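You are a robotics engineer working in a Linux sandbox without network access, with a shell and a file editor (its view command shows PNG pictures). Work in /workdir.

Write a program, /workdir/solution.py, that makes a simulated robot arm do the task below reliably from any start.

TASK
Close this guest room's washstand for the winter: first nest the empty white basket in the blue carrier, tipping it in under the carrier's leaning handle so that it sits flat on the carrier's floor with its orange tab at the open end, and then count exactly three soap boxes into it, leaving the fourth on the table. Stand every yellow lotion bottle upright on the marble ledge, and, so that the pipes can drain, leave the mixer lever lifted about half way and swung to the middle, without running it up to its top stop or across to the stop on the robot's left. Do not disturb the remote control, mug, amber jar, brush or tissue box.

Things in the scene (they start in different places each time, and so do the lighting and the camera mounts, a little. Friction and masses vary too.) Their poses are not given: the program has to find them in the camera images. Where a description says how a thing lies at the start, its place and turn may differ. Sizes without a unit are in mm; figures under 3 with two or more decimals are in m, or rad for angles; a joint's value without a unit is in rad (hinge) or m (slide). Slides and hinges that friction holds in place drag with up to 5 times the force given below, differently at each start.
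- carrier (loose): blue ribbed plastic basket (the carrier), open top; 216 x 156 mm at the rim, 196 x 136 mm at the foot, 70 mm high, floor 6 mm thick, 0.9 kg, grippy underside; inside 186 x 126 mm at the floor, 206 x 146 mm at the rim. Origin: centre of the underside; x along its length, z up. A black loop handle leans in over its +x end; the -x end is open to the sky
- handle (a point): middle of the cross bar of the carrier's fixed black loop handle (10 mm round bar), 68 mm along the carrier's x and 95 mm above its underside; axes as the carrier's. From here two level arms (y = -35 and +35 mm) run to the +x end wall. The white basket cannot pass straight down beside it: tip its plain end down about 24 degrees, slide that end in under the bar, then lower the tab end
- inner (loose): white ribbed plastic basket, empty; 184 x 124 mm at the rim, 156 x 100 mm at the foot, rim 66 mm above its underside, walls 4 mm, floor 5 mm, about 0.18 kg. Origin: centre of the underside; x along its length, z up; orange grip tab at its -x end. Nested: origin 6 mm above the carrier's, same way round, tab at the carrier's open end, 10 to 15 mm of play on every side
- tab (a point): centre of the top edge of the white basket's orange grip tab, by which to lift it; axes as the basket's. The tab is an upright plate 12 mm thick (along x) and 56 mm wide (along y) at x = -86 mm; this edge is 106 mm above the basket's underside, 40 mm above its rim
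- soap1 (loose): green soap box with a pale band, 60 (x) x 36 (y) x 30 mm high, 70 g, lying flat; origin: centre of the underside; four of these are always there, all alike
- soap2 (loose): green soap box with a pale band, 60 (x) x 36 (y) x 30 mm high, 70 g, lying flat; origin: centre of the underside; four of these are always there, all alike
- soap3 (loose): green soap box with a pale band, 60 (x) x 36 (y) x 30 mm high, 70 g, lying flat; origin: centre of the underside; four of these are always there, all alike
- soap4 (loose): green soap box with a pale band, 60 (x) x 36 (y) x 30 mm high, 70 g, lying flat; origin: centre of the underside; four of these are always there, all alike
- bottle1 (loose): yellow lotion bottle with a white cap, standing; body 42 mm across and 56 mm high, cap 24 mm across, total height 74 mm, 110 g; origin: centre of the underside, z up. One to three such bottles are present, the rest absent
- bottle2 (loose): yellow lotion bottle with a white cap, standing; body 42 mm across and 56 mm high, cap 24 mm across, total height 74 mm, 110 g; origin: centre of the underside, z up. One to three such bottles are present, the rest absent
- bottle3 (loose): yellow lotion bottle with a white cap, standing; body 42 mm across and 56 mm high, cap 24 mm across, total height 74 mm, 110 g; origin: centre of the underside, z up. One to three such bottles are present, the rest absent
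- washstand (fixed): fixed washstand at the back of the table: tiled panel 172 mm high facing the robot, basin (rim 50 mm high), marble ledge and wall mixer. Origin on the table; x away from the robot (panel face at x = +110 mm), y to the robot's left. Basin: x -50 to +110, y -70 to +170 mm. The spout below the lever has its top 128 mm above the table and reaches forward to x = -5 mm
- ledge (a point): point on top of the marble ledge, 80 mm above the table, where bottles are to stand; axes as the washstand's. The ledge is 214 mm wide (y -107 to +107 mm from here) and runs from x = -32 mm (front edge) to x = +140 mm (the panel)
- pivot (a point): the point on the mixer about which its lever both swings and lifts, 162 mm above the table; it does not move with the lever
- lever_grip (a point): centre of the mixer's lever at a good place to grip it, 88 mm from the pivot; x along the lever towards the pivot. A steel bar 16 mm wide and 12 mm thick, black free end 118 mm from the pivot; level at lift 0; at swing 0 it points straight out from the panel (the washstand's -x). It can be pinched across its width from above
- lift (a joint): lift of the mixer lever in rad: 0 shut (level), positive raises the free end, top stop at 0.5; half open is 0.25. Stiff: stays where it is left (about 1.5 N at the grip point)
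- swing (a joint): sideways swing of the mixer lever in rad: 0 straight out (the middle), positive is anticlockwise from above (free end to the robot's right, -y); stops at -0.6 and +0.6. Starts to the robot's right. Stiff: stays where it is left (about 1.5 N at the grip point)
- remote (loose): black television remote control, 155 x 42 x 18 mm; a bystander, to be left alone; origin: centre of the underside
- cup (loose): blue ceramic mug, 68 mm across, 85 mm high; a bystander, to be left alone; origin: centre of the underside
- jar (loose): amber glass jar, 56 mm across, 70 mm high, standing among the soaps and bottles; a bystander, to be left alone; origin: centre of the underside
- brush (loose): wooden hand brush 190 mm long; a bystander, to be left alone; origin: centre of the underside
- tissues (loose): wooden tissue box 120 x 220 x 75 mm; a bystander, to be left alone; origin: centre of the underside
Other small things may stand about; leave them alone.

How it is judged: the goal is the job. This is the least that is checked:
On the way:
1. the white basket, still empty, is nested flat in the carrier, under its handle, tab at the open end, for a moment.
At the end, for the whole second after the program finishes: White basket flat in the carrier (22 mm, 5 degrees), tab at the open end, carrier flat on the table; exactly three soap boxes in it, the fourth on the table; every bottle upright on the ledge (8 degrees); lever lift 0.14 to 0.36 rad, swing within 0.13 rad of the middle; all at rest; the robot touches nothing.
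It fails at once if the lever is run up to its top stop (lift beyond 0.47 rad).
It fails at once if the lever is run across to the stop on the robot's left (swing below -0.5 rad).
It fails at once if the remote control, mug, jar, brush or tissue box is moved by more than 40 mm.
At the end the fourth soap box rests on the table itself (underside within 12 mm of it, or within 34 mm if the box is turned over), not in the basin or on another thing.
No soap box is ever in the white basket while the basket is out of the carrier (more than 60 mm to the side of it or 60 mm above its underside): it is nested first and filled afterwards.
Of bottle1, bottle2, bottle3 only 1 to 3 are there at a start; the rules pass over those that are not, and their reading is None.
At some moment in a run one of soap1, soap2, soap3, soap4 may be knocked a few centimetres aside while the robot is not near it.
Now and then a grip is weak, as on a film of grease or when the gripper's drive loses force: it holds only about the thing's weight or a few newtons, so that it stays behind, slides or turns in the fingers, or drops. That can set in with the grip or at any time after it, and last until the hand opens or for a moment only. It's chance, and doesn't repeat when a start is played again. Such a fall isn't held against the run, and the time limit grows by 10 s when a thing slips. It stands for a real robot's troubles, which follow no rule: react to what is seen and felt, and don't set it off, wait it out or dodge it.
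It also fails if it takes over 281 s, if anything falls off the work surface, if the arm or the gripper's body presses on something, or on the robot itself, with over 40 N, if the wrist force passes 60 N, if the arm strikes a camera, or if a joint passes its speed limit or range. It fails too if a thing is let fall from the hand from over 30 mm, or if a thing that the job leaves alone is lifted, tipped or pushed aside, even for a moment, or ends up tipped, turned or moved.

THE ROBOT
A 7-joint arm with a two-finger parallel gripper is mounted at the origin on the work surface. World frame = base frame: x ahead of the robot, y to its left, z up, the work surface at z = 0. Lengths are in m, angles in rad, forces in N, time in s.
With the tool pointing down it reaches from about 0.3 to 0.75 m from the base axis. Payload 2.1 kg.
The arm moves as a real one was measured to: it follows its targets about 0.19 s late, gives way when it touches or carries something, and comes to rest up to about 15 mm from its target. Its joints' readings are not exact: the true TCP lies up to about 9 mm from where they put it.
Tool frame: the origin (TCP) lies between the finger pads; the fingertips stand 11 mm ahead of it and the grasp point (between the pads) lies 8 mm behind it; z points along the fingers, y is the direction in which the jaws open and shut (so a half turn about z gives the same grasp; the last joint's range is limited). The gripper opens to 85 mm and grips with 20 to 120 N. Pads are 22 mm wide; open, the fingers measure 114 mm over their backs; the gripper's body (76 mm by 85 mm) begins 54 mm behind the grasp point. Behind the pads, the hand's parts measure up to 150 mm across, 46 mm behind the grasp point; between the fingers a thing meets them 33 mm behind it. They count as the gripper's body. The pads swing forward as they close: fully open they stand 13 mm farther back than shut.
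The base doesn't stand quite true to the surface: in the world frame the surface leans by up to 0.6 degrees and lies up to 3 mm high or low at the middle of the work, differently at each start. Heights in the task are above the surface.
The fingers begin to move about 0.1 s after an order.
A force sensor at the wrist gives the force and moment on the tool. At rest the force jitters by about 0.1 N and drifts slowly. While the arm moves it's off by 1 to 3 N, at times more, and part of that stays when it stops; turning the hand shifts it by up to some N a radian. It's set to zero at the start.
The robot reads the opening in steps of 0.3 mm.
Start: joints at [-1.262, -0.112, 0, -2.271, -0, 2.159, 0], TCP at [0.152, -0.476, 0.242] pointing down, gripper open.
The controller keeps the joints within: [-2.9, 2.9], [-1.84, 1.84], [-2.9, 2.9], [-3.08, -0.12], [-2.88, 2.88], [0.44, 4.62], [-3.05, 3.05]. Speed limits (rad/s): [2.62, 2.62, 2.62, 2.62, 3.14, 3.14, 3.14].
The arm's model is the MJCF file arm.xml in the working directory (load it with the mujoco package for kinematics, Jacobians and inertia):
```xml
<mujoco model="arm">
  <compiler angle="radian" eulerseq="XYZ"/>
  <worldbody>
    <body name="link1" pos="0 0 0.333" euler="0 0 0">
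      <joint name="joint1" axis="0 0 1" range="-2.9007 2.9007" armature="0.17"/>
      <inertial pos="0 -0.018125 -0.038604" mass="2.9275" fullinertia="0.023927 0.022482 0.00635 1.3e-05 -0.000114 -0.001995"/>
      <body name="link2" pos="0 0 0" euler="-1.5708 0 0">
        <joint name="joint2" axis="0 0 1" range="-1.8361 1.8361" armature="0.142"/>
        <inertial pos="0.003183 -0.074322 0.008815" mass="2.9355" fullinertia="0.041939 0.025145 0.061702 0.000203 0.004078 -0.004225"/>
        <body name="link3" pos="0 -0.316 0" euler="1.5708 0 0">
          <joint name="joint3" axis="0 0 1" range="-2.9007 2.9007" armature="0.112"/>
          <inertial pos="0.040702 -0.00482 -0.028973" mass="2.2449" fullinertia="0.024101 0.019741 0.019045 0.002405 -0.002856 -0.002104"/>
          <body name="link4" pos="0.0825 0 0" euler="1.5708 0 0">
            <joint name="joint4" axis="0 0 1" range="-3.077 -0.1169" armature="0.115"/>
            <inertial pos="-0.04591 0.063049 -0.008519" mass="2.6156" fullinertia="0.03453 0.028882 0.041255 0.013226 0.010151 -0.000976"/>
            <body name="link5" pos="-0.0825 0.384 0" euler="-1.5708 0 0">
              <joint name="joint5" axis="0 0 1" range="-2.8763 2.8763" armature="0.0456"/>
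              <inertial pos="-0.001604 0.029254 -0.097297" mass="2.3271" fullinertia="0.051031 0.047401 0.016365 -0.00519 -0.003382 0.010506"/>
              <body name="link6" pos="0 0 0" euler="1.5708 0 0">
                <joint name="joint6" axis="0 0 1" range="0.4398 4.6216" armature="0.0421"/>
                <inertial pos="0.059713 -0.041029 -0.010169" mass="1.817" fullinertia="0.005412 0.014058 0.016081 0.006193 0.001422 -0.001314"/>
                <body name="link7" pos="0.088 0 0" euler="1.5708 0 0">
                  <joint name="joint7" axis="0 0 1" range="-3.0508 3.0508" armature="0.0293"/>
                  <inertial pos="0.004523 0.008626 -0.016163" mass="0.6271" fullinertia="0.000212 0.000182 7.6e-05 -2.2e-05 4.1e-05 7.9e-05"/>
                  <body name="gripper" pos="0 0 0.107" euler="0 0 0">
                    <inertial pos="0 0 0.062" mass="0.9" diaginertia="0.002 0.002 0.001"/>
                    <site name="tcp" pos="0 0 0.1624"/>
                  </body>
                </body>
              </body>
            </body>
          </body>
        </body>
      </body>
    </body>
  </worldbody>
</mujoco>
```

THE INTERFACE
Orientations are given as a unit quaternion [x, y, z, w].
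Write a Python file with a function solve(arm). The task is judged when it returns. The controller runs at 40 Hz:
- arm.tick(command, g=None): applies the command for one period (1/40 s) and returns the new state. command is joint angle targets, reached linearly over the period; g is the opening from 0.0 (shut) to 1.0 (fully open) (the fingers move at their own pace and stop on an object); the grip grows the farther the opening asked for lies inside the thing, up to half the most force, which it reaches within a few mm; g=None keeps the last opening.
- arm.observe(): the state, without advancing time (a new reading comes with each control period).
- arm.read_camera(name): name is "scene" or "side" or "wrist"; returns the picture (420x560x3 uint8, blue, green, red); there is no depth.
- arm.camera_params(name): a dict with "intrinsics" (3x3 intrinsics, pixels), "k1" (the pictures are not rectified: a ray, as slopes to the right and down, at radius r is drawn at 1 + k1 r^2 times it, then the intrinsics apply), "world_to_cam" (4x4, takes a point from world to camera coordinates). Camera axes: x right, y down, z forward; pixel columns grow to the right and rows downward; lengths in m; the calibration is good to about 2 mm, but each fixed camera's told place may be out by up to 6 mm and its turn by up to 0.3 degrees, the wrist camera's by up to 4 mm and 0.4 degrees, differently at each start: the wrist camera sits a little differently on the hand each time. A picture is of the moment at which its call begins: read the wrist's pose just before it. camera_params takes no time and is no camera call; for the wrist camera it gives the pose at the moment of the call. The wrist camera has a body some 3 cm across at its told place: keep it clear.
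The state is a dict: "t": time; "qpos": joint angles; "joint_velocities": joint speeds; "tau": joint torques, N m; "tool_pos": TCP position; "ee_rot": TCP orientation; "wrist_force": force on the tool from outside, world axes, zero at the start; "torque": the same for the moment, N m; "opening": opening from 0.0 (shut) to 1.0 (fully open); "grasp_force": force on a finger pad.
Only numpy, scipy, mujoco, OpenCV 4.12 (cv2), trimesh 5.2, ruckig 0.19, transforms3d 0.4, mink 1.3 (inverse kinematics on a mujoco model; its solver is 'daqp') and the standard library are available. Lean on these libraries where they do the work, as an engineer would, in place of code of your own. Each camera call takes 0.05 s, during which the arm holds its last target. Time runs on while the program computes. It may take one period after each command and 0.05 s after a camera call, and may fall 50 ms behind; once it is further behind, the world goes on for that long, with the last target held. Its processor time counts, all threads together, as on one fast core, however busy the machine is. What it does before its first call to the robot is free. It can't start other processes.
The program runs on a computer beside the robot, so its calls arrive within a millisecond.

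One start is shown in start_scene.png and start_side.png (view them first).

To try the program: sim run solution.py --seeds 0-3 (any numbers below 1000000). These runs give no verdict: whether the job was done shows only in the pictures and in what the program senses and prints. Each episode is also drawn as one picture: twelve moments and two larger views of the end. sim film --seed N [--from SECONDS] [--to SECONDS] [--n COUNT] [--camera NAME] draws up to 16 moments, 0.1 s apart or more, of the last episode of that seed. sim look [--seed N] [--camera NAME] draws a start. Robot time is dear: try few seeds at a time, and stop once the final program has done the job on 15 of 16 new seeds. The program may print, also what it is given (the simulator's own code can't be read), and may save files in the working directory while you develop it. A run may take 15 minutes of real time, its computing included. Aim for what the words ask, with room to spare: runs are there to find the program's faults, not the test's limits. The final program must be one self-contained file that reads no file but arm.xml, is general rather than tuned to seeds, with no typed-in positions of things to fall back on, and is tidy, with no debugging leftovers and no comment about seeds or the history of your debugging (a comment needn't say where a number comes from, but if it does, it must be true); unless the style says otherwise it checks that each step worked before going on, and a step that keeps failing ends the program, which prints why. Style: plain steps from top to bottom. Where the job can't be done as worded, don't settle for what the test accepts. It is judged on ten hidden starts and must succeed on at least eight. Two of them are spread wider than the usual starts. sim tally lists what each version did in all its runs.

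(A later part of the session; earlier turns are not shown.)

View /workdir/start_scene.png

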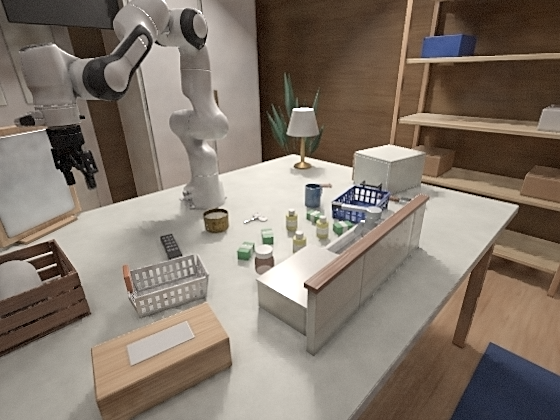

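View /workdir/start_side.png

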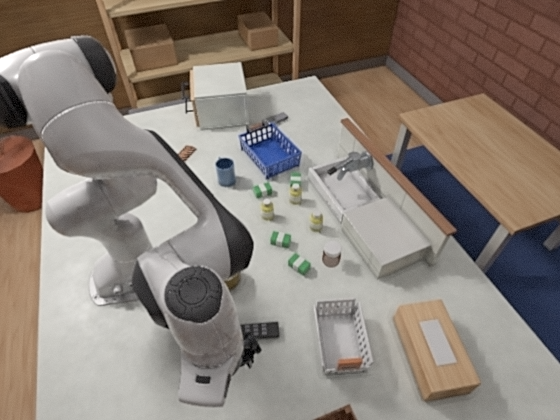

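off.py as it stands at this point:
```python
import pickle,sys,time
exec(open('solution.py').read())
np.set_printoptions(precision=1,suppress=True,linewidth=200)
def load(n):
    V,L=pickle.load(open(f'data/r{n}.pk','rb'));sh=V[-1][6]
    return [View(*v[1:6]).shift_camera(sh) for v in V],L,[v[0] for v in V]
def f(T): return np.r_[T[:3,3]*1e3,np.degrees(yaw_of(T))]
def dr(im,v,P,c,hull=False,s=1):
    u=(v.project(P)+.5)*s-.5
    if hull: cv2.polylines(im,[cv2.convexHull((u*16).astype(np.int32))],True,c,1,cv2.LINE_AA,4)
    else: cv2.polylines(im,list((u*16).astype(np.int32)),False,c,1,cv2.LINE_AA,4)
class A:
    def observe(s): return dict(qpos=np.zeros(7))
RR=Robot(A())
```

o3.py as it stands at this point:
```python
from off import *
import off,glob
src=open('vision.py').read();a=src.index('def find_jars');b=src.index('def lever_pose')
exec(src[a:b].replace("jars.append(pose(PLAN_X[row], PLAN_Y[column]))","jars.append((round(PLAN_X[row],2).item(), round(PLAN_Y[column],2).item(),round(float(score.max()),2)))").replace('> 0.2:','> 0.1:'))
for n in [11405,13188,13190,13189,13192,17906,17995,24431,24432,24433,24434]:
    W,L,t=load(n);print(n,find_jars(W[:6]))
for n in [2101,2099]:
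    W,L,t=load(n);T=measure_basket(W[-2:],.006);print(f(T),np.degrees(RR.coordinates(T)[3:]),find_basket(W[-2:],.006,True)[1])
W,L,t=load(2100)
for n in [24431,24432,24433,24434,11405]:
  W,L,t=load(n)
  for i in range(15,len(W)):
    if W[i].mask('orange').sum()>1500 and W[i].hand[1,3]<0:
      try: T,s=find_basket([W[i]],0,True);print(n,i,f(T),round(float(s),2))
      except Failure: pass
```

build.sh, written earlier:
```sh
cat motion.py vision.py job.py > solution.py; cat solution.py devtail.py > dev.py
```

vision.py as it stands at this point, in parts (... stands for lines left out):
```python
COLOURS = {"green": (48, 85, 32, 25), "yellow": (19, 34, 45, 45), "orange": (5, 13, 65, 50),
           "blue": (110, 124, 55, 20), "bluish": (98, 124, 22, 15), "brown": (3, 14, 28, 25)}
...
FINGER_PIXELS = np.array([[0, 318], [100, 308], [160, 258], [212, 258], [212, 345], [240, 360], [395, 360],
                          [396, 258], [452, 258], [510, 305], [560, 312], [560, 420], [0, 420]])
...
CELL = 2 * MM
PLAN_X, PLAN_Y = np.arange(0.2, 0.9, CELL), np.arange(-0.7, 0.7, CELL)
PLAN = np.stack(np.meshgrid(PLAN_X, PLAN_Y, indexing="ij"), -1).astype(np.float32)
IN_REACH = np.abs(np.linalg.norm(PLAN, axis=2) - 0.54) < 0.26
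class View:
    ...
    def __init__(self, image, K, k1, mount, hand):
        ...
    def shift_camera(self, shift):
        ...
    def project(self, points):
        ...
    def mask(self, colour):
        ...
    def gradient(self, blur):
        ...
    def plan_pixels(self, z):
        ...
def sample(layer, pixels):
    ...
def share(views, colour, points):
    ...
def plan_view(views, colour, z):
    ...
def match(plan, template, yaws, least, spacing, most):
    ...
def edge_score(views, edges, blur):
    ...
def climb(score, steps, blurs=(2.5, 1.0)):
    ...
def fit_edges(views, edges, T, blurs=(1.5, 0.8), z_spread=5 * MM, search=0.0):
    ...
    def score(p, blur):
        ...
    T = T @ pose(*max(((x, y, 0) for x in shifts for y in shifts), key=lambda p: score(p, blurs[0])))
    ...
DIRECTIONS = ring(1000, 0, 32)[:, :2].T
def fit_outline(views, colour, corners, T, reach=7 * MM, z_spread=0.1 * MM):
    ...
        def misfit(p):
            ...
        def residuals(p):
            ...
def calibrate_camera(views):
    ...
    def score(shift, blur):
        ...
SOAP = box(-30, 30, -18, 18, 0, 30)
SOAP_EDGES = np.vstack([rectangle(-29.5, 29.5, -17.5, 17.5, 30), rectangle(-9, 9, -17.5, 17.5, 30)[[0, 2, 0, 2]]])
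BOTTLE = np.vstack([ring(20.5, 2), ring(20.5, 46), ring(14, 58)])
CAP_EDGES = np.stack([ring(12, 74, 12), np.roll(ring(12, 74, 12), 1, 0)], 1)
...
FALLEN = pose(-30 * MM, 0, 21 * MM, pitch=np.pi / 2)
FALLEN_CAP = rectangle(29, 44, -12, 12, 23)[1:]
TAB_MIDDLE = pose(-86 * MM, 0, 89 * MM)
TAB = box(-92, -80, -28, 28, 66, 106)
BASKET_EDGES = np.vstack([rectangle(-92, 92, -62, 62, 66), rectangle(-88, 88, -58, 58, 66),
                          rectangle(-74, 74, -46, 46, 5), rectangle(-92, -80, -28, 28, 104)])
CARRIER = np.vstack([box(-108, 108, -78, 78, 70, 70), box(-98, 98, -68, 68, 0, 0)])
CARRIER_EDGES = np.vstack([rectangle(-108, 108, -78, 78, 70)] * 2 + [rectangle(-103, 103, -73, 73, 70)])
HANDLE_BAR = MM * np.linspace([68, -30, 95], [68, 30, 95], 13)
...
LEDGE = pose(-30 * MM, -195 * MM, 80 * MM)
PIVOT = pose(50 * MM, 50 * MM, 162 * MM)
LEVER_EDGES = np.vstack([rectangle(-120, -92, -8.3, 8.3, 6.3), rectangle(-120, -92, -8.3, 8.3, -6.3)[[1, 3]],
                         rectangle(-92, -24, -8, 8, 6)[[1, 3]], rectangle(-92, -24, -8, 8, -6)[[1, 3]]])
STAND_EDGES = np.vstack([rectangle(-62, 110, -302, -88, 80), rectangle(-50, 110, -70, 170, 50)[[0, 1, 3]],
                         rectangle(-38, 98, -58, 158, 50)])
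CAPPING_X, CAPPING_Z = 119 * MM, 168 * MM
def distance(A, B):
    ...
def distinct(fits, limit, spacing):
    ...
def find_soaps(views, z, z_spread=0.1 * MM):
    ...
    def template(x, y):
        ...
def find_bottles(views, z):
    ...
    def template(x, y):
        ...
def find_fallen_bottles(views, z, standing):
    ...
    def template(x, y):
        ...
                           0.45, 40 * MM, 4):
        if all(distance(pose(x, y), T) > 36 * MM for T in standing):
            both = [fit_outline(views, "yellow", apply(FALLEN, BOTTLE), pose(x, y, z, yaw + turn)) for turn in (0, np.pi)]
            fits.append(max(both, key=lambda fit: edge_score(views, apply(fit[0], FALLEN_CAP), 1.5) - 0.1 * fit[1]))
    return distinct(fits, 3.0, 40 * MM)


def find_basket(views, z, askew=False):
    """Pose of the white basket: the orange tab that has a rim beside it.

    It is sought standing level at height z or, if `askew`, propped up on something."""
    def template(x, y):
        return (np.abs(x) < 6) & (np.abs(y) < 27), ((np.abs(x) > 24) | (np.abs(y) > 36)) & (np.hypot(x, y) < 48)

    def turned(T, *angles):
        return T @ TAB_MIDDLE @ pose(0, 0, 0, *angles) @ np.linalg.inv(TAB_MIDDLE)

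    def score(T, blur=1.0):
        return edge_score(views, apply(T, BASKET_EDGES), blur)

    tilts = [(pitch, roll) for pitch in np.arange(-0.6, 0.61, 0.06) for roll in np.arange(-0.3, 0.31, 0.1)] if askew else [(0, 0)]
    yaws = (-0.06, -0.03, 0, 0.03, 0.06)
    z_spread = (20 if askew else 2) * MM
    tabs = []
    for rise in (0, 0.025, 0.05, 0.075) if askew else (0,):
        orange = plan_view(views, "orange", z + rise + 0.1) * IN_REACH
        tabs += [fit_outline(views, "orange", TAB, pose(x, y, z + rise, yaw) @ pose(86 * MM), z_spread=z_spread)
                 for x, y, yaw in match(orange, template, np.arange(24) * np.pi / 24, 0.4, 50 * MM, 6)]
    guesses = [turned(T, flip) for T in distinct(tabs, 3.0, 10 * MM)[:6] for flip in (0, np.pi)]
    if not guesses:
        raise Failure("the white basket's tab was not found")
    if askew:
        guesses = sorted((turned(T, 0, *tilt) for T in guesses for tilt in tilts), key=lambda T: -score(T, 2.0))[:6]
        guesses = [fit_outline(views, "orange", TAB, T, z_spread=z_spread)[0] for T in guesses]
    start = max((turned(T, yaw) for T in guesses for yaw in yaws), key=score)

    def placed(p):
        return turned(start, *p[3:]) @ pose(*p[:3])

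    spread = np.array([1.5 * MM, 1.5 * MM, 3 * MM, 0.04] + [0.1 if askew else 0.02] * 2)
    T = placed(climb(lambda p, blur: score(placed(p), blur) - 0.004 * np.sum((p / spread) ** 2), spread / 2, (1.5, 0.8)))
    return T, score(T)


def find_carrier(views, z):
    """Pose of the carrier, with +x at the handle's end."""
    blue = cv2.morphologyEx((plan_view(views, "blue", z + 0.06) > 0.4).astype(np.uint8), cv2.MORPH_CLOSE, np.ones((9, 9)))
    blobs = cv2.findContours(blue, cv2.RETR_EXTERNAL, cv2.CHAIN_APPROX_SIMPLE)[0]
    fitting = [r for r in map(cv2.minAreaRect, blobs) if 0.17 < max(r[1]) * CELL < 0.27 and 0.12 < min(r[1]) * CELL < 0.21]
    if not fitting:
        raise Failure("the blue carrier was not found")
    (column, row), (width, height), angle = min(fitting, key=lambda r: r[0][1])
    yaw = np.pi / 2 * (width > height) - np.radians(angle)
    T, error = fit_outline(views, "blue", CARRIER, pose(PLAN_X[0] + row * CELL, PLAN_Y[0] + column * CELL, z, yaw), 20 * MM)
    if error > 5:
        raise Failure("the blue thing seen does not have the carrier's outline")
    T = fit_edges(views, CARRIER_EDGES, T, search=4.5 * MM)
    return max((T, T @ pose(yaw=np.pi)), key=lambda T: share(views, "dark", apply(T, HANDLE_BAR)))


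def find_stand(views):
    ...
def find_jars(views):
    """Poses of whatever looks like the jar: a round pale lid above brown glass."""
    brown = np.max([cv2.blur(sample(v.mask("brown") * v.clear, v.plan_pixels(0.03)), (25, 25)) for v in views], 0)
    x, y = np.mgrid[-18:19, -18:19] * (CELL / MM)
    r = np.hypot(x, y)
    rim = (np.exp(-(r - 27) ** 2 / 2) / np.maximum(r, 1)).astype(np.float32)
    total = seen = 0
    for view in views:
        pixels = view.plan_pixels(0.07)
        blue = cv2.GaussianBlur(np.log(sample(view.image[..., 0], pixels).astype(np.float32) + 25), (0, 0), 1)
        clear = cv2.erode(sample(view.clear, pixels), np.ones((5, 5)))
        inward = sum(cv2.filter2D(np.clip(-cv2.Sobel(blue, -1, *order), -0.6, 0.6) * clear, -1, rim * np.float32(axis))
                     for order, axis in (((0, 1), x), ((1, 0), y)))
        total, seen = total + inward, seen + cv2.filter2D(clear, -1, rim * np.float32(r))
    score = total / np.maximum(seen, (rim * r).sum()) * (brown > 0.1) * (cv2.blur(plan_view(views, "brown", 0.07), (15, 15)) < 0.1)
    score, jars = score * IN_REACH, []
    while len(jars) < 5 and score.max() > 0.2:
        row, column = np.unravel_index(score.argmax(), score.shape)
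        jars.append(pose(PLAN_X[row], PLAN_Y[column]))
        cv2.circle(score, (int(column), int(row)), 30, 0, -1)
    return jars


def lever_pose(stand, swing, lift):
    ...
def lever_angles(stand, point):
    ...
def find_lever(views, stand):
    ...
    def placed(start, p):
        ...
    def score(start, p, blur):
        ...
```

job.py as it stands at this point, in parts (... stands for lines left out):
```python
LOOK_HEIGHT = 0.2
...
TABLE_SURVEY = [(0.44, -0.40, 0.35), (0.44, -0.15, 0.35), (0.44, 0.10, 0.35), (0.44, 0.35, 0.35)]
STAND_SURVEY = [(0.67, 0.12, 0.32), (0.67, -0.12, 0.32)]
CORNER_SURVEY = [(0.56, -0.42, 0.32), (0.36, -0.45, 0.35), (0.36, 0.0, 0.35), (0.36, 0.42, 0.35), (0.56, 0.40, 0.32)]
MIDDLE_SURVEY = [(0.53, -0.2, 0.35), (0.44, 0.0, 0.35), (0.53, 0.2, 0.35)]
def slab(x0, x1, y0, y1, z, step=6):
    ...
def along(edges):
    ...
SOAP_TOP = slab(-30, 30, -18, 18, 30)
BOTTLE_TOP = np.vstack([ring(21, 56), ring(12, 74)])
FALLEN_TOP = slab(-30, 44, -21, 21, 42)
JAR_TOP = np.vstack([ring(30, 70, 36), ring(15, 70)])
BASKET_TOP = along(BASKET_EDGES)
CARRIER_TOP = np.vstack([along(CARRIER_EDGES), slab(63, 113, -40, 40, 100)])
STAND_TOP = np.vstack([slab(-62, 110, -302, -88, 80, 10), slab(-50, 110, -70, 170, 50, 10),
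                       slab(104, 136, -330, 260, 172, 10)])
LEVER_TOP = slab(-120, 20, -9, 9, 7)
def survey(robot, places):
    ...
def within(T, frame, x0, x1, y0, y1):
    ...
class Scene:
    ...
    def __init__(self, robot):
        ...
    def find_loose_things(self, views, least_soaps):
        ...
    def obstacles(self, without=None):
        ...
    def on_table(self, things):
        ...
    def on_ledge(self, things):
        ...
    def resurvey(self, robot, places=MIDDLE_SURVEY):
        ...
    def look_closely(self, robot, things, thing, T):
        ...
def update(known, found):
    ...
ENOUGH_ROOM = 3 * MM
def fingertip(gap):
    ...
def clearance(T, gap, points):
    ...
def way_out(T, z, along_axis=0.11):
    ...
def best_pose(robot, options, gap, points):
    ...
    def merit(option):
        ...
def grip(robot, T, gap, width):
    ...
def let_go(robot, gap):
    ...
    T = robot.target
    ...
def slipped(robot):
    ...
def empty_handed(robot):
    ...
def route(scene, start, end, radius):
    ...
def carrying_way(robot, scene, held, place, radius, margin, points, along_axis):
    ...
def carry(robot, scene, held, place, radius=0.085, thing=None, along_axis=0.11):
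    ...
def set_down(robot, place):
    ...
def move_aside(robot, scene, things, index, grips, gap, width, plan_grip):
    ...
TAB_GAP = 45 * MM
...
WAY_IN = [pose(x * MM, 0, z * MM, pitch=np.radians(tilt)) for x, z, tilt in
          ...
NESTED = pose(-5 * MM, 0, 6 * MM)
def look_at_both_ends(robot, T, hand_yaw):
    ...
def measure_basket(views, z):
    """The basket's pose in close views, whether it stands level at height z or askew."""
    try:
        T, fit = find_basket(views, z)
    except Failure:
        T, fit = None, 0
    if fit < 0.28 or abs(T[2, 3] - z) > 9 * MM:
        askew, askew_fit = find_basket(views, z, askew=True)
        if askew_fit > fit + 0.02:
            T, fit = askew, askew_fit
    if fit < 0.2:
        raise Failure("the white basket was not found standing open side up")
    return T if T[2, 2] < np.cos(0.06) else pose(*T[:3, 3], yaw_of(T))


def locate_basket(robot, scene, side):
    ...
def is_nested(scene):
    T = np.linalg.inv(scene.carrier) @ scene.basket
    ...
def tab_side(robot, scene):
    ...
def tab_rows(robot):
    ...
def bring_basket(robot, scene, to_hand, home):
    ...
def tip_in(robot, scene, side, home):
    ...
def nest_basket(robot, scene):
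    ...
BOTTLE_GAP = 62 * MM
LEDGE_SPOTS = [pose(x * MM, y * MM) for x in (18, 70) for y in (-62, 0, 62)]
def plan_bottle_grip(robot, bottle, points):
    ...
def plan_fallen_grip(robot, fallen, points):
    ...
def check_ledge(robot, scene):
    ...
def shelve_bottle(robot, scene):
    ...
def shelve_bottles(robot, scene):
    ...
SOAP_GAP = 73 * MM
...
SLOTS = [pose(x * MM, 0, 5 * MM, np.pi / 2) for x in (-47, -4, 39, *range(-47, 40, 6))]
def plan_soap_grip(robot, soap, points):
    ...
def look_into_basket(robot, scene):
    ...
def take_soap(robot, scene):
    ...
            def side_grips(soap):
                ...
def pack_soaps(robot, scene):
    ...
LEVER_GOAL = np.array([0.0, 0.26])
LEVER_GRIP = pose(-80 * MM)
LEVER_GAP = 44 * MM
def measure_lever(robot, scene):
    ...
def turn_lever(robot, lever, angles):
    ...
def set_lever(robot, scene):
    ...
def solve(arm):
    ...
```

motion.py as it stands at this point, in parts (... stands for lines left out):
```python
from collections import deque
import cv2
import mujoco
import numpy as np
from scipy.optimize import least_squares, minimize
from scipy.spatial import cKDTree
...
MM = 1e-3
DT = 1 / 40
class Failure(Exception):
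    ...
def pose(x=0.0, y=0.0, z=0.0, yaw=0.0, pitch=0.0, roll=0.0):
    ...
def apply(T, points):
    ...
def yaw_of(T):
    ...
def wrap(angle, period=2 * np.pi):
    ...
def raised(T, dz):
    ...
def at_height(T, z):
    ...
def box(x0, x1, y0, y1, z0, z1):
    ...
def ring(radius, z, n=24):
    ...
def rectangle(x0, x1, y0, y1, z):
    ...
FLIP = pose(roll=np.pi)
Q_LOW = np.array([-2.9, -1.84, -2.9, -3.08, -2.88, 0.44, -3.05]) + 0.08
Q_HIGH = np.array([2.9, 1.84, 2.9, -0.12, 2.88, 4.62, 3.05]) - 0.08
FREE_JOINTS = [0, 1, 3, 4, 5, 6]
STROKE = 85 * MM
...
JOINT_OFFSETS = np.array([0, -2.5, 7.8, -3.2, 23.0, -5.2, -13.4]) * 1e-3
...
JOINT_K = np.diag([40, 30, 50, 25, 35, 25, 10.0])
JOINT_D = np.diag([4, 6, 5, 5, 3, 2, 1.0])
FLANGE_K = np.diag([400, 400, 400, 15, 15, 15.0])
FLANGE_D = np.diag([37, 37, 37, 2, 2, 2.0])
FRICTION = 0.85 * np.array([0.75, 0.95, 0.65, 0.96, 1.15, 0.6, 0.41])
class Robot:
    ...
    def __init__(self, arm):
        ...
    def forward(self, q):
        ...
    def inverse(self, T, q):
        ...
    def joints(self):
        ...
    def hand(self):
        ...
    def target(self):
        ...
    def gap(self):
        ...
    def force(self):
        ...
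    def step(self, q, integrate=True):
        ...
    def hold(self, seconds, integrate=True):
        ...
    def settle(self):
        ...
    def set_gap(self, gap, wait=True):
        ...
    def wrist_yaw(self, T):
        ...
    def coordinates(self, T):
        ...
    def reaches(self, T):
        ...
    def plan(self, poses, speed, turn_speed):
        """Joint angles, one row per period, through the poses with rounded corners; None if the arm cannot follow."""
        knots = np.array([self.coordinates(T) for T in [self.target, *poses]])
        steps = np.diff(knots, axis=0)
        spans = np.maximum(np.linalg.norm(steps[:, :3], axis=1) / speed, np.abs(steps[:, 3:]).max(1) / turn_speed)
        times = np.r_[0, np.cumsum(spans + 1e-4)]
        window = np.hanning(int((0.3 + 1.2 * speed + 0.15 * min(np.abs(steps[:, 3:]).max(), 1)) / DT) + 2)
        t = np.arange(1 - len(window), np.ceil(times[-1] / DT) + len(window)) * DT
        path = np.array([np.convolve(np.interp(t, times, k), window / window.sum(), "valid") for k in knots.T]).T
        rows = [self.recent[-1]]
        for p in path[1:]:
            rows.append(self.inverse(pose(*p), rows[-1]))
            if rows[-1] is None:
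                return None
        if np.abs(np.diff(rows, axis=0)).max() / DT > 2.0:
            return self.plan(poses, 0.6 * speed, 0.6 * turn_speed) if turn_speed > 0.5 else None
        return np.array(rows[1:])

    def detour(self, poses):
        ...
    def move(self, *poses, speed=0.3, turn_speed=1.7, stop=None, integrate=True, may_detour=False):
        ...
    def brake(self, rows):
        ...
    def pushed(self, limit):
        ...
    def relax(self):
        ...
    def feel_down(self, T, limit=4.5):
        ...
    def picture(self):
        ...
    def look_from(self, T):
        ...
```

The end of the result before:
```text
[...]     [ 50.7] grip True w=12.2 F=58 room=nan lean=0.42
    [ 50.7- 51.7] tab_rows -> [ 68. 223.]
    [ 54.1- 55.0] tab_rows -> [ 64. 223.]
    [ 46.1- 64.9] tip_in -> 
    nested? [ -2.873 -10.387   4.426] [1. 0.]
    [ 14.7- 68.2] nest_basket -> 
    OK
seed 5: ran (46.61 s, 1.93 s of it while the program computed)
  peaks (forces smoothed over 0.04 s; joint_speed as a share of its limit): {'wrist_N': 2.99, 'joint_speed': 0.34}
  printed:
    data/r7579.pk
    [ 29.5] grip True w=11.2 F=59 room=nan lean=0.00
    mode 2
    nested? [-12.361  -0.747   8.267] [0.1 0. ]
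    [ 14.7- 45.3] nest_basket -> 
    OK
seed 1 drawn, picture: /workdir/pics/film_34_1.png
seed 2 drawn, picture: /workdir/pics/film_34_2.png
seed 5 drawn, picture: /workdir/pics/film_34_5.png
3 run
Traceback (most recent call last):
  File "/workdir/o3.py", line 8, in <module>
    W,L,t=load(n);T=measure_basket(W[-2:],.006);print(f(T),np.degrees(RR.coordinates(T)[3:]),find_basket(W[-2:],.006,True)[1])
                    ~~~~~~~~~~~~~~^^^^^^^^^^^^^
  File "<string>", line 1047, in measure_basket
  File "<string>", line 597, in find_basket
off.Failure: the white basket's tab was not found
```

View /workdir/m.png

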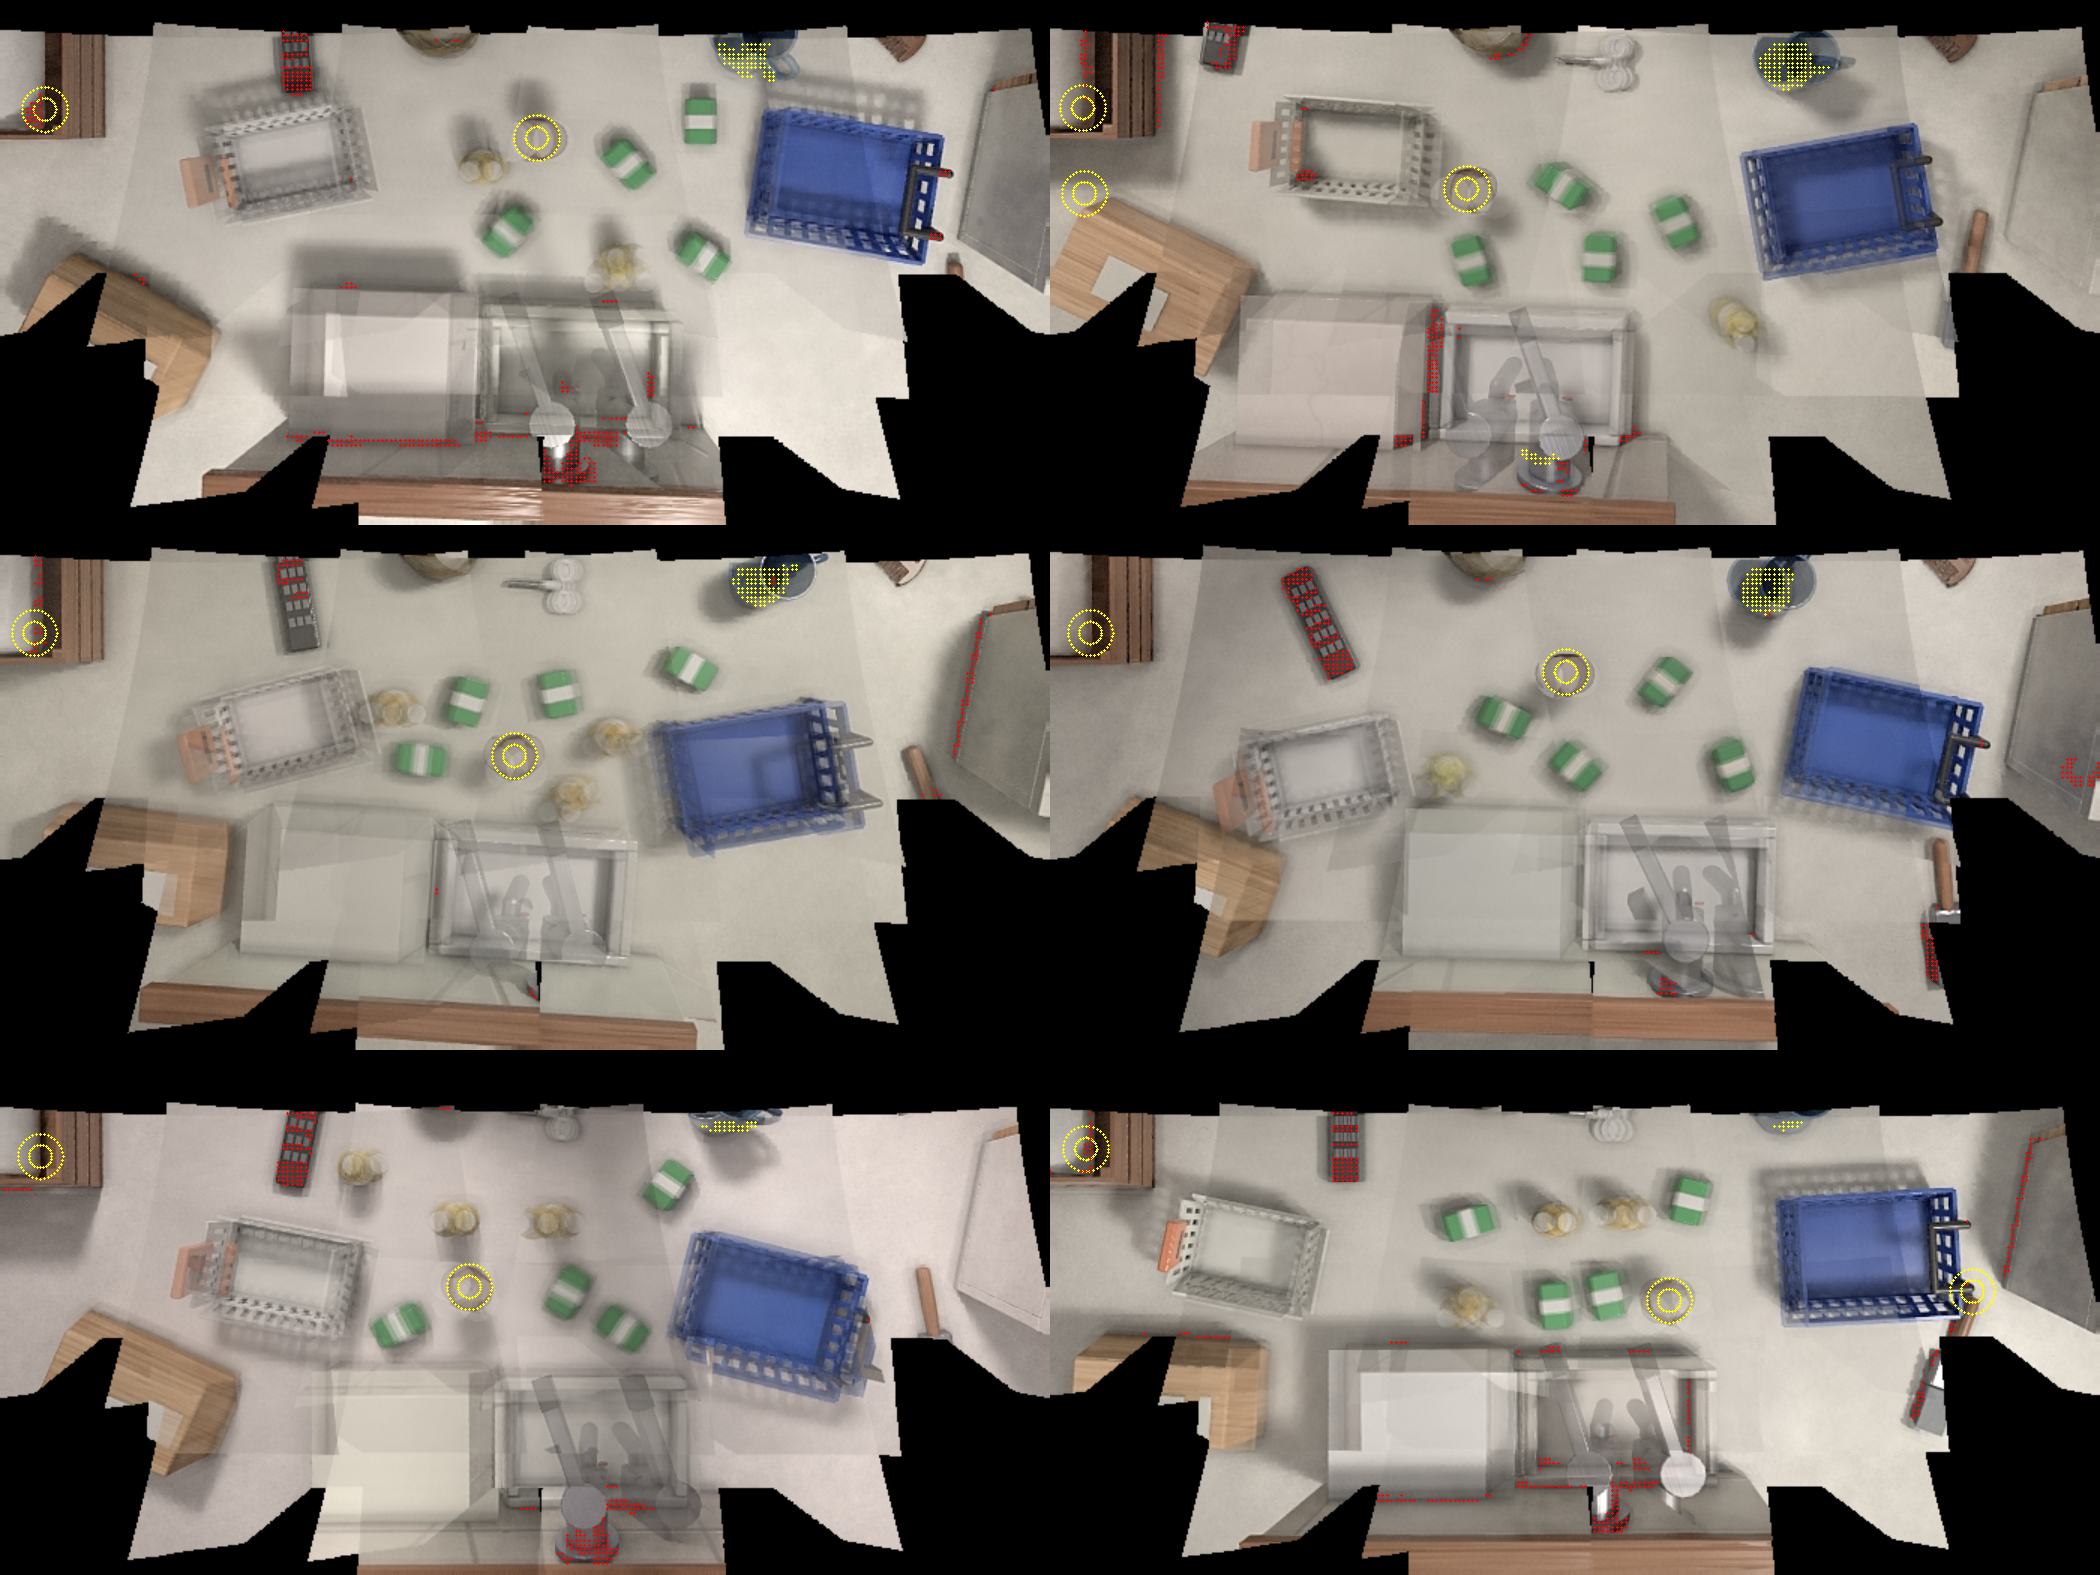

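```bash
cd /workdir; python - <<'E'
s=open('vision.py').read()
a=s.index("def find_basket");b=s.index("def find_carrier")
s=s[:a]+'''def stands_alone(views, colour, corners):
    """Whether the band just outside a convex thing's outline is mostly free of its colour."""
    hits = seen = 0
    for view in views:
        pixels = view.project(corners)
        outline = pixels[(pixels @ DIRECTIONS).argmax(0)]
        band = np.array([(outline + np.roll(outline, 1, 0)) / 2 + step * DIRECTIONS.T for step in (6, 9, 12)])
        clear = sample(view.clear, band)
        hits, seen = hits + (sample(view.mask(colour), band) * clear).sum(), seen + clear.sum()
    return hits < 0.2 * seen


def find_basket(views, z, askew=False):
    """Pose of the white basket, found as the orange tab that has a rim beside it, and how well its edges fit.

    It is sought standing level at height z or, if `askew`, propped up on something."""
    def template(x, y):
        return (np.abs(x) < 6) & (np.abs(y) < 27), ((np.abs(x) > 24) | (np.abs(y) > 36)) & (np.hypot(x, y) < 48)

    def turned(T, *angles):
        return T @ TAB_MIDDLE @ pose(0, 0, 0, *angles) @ np.linalg.inv(TAB_MIDDLE)

    def score(T, blur=1.0):
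        return edge_score(views, apply(T, BASKET_EDGES), blur)

    def fit_tab(T):
        return fit_outline(views, "orange", TAB, T, 10 * MM, (20 if askew else 2) * MM)

    tabs = []
    for rise in (0, 0.025, 0.05, 0.075) if askew else (0,):
        orange = plan_view(views, "orange", z + rise + 0.095) * IN_REACH
        for x, y, yaw in match(orange, template, np.arange(24) * np.pi / 24, 0.4, 50 * MM, 6):
            level = pose(x, y, z + rise, yaw) @ pose(86 * MM)
            tabs += [fit_tab(turned(level, 0, pitch)) for pitch in ((-0.4, 0, 0.4) if askew else (0,))]
    tabs = [(T, error) for T, error in tabs if stands_alone(views, "orange", apply(T, TAB))]
    guesses = [turned(T, flip) for T in distinct(tabs, 3.0, 10 * MM)[:4] for flip in (0, np.pi)]
    if not guesses:
        raise Failure("the white basket's tab was not found")
    if askew:
        tilts = [(pitch, roll) for pitch in np.arange(-0.3, 0.31, 0.05) for roll in np.arange(-0.3, 0.31, 0.1)]
        guesses = sorted((turned(T, 0, *tilt) for T in guesses for tilt in tilts), key=lambda T: -score(T, 2.0))[:6]
        guesses = [fit_tab(T)[0] for T in guesses]

    def placed(start, p):
        return turned(start, *p[3:]) @ pose(*p[:3])

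    def refined(start):
        spread = np.array([1.5 * MM, 1.5 * MM, 3 * MM, 0.04] + [0.1 if askew else 0.02] * 2)
        return placed(start, climb(lambda p, blur: score(placed(start, p), blur) - 0.004 * np.sum((p / spread) ** 2),
                                   spread / 2, (1.5, 0.8)))

    starts = sorted((turned(T, yaw) for T in guesses for yaw in (-0.06, -0.03, 0, 0.03, 0.06)), key=score, reverse=True)
    T = max(map(refined, starts[:4 if askew else 2]), key=score)
    return T, score(T)


'''+s[b:]
s=s.replace("score.max() > 0.2:","score.max() > 0.17:").replace("len(jars) < 5","len(jars) < 6")
open('vision.py','w').write(s)
s=open('job.py').read()
s=s.replace("if fit < 0.2:","if fit < 0.24:")
open('job.py','w').write(s)
s=open('motion.py').read()
s=s.replace("if turn_speed > 0.5 else","if turn_speed > 0.3 else")
open('motion.py','w').write(s)
E
sh build.sh; cat > o3.py <<'E'
from off import *
ims=[]
def show(V,z,tag):
    t0=time.process_time()
    try:
        T=measure_basket(V,z);print(tag,f(T),np.degrees(RR.coordinates(T)[4:]),'%.2f'%edge_score(V,apply(T,BASKET_EDGES),1.),'%.1fs'%(time.process_time()-t0))
        if T[2,2]<.999: im=V[0].image.copy();dr(im,V[0],apply(T,BASKET_EDGES),(0,255,0));ims.append(im)
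    except Failure as e: print(tag,e)
for n,i in [(2101,-2),(2099,-2),(2100,-6),(7581,10),(7580,10)]:
    W,L,t=load(n);show(W[i:][:2],.006,n)
W,L,t=load(7581);print(np.round(t))
try: T,s=find_basket(W[12:16],0,True);print('search',f(T),s)
except Failure as e: print(e)
for i in range(16,len(W)-1,2): show(W[i:i+2],0,'crate')
for n in [11405,13188,13190,13189,13192,17906,17995,24431,24432,24433,24434]:
    W,L,t=load(n);print(f(find_basket(W[:6],0)[0]));show(W[8:10],0,n);k=13 if n<20000 else 12;show(W[k:k+2],.006,n)
W,L,t=load(5036);print(np.round(t));ims+=[W[i].image for i in (11,12,15,16,17,18,19)]
for i in range(8,18): print(i,t[i],[f(T) for T in find_fallen_bottles([W[i]],-.002,[])])
ims+=[0*ims[0]]*(-len(ims)%4);cv2.imwrite('m.png',np.vstack([np.hstack(ims[i:i+4]) for i in range(0,len(ims),4)]))
E
python o3.py
```

View /workdir/m.png

```text
2101 [479.2 330.4  41.6 105.7] [27.6  1. ] 0.36 1.3s
2099 [535.8 333.7  46.   76.4] [-22.7   0.9] 0.32 1.7s
2100 [ 402.2 -262.5   19.6   73.4] [-14.3   9.1] 0.34 2.2s
7581 [480.6 331.3  41.  105.7] [27.5  1.1] 0.36 1.5s
7580 [540.6 338.4  65.3  76. ] [-31.2   0.4] 0.33 1.5s
[  2.   4.   6.   9.  11.  13.  17.  18.  21.  23.  39.  41.  46.  48.  50.  52.  54.  57.  60.  65.  67.  76.  78.  88.  90.  99. 101.]
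search [518.1 448.4  22.9 -84. ] 0.10263482658292512
crate the white basket was not found standing open side up
crate the white basket was not found standing open side up
crate the white basket was not found standing open side up
crate the white basket was not found standing open side up
crate the white basket's tab was not found
[ 469.2 -284.1   -0.1   98. ]
11405 [ 469.1 -283.1   -1.    98.2] [0. 0.] 0.30 0.2s
11405 [510.3 381.   11.2  73.8] [0. 0.] 0.33 0.2s
[ 371.9 -349.9   -1.    87.1]
13188 [ 370.4 -350.2   -1.7   87.1] [0. 0.] 0.25 0.2s
13188 [468.4 374.1   2.2 105.8] [0. 0.] 0.37 0.2s
[ 461.  -411.2   -3.8   74.8]
13190 [ 463.6 -412.1   -7.8   74.6] [0. 0.] 0.31 0.3s
13190 [537.4 328.8   3.8  75.5] [0. 0.] 0.36 0.3s
[ 466.6 -436.4   -2.9   78.1]
13189 [ 469.  -436.4   -9.    78.3] [0. 0.] 0.31 0.2s
13189 [466.2 376.3   2.4  92.8] [0. 0.] 0.37 0.2s
[ 491.2 -316.1    2.1   79.1]
13192 [ 490.9 -315.5    1.4   79.1] [0. 0.] 0.29 0.2s
13192 [534.2 315.6   6.7  76.2] [0. 0.] 0.35 0.2s
[ 458.  -430.5   -3.9   74.3]
17906 [ 461.  -431.2   -9.9   74.6] [0. 0.] 0.30 1.8s
17906 [519.5 288.1   4.   82.4] [0. 0.] 0.39 0.2s
[ 526.4 -270.1   -0.1   84.4]
17995 [ 528.1 -269.7   -0.3   84.6] [0. 0.] 0.31 0.3s
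17995 [592.4 320.7   6.1  86.1] [0. 0.] 0.36 0.3s
[ 413.2 -314.3   -5.5  100.8]
24431 [ 412.3 -312.9   -4.5  101.1] [0. 0.] 0.31 0.2s
24431 [437.6 410.2   8.   81.1] [0. 0.] 0.35 0.2s
[ 395.2 -291.7   -3.8   85.4]
24432 [ 395.3 -293.2   -2.7   85.5] [0. 0.] 0.33 0.3s
24432 [458.3 347.1   3.2  99.6] [0. 0.] 0.35 0.2s
[ 463.2 -315.5   -1.9  104.7]
24433 [ 464.3 -316.6   -5.1  104.7] [0. 0.] 0.30 0.2s
24433 [523.1 295.6   2.2  99.6] [0. 0.] 0.34 0.4s
[ 520.5 -330.6   -4.1  101.8]
24434 [ 519.8 -329.8   -3.2  102.1] [0. 0.] 0.29 0.2s
24434 [481.  395.2   7.2  78.2] [0. 0.] 0.35 0.2s
[  2.   4.   6.   9.  11.  13.  18.  30.  44.  47.  49.  52.  53.  56.  58.  61.  64.  84.  87. 117. 120. 122. 124.]
8 44.25 [array([460.5, -63. ,  -2. , -67.9]), array([516.7,  66.9,  -2. ,  80.5])]
9 46.55 [array([459.9, -64.5,  -2. , -66.4]), array([515.4,  66.8,  -2. ,  80.2])]
10 48.85 [array([460.2, -63.5,  -2. , -65.2]), array([514.6,  65.3,  -2. ,  79.2])]
11 51.6667 [array([ 513.9,   60.6,   -2. , -101.2]), array([460.4, -64.3,  -2. , -67.1])]
12 53.4333 [array([460.5, -63.2,  -2. , -67.8]), array([516.3,  66.9,  -2. ,  80.3])]
13 55.7333 [array([459.8, -64.4,  -2. , -65.6]), array([515.2,  67.1,  -2. ,  79. ])]
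14 58.0333 [array([460. , -63.5,  -2. , -64.9]), array([514.6,  65.1,  -2. ,  79.1])]
15 61.1917 []
16 63.6917 [array([460.4, -64.4,  -2. , -67.4])]
17 84.2833 [array([ 640.4, -283.4,   -2. , -115.5])]
```

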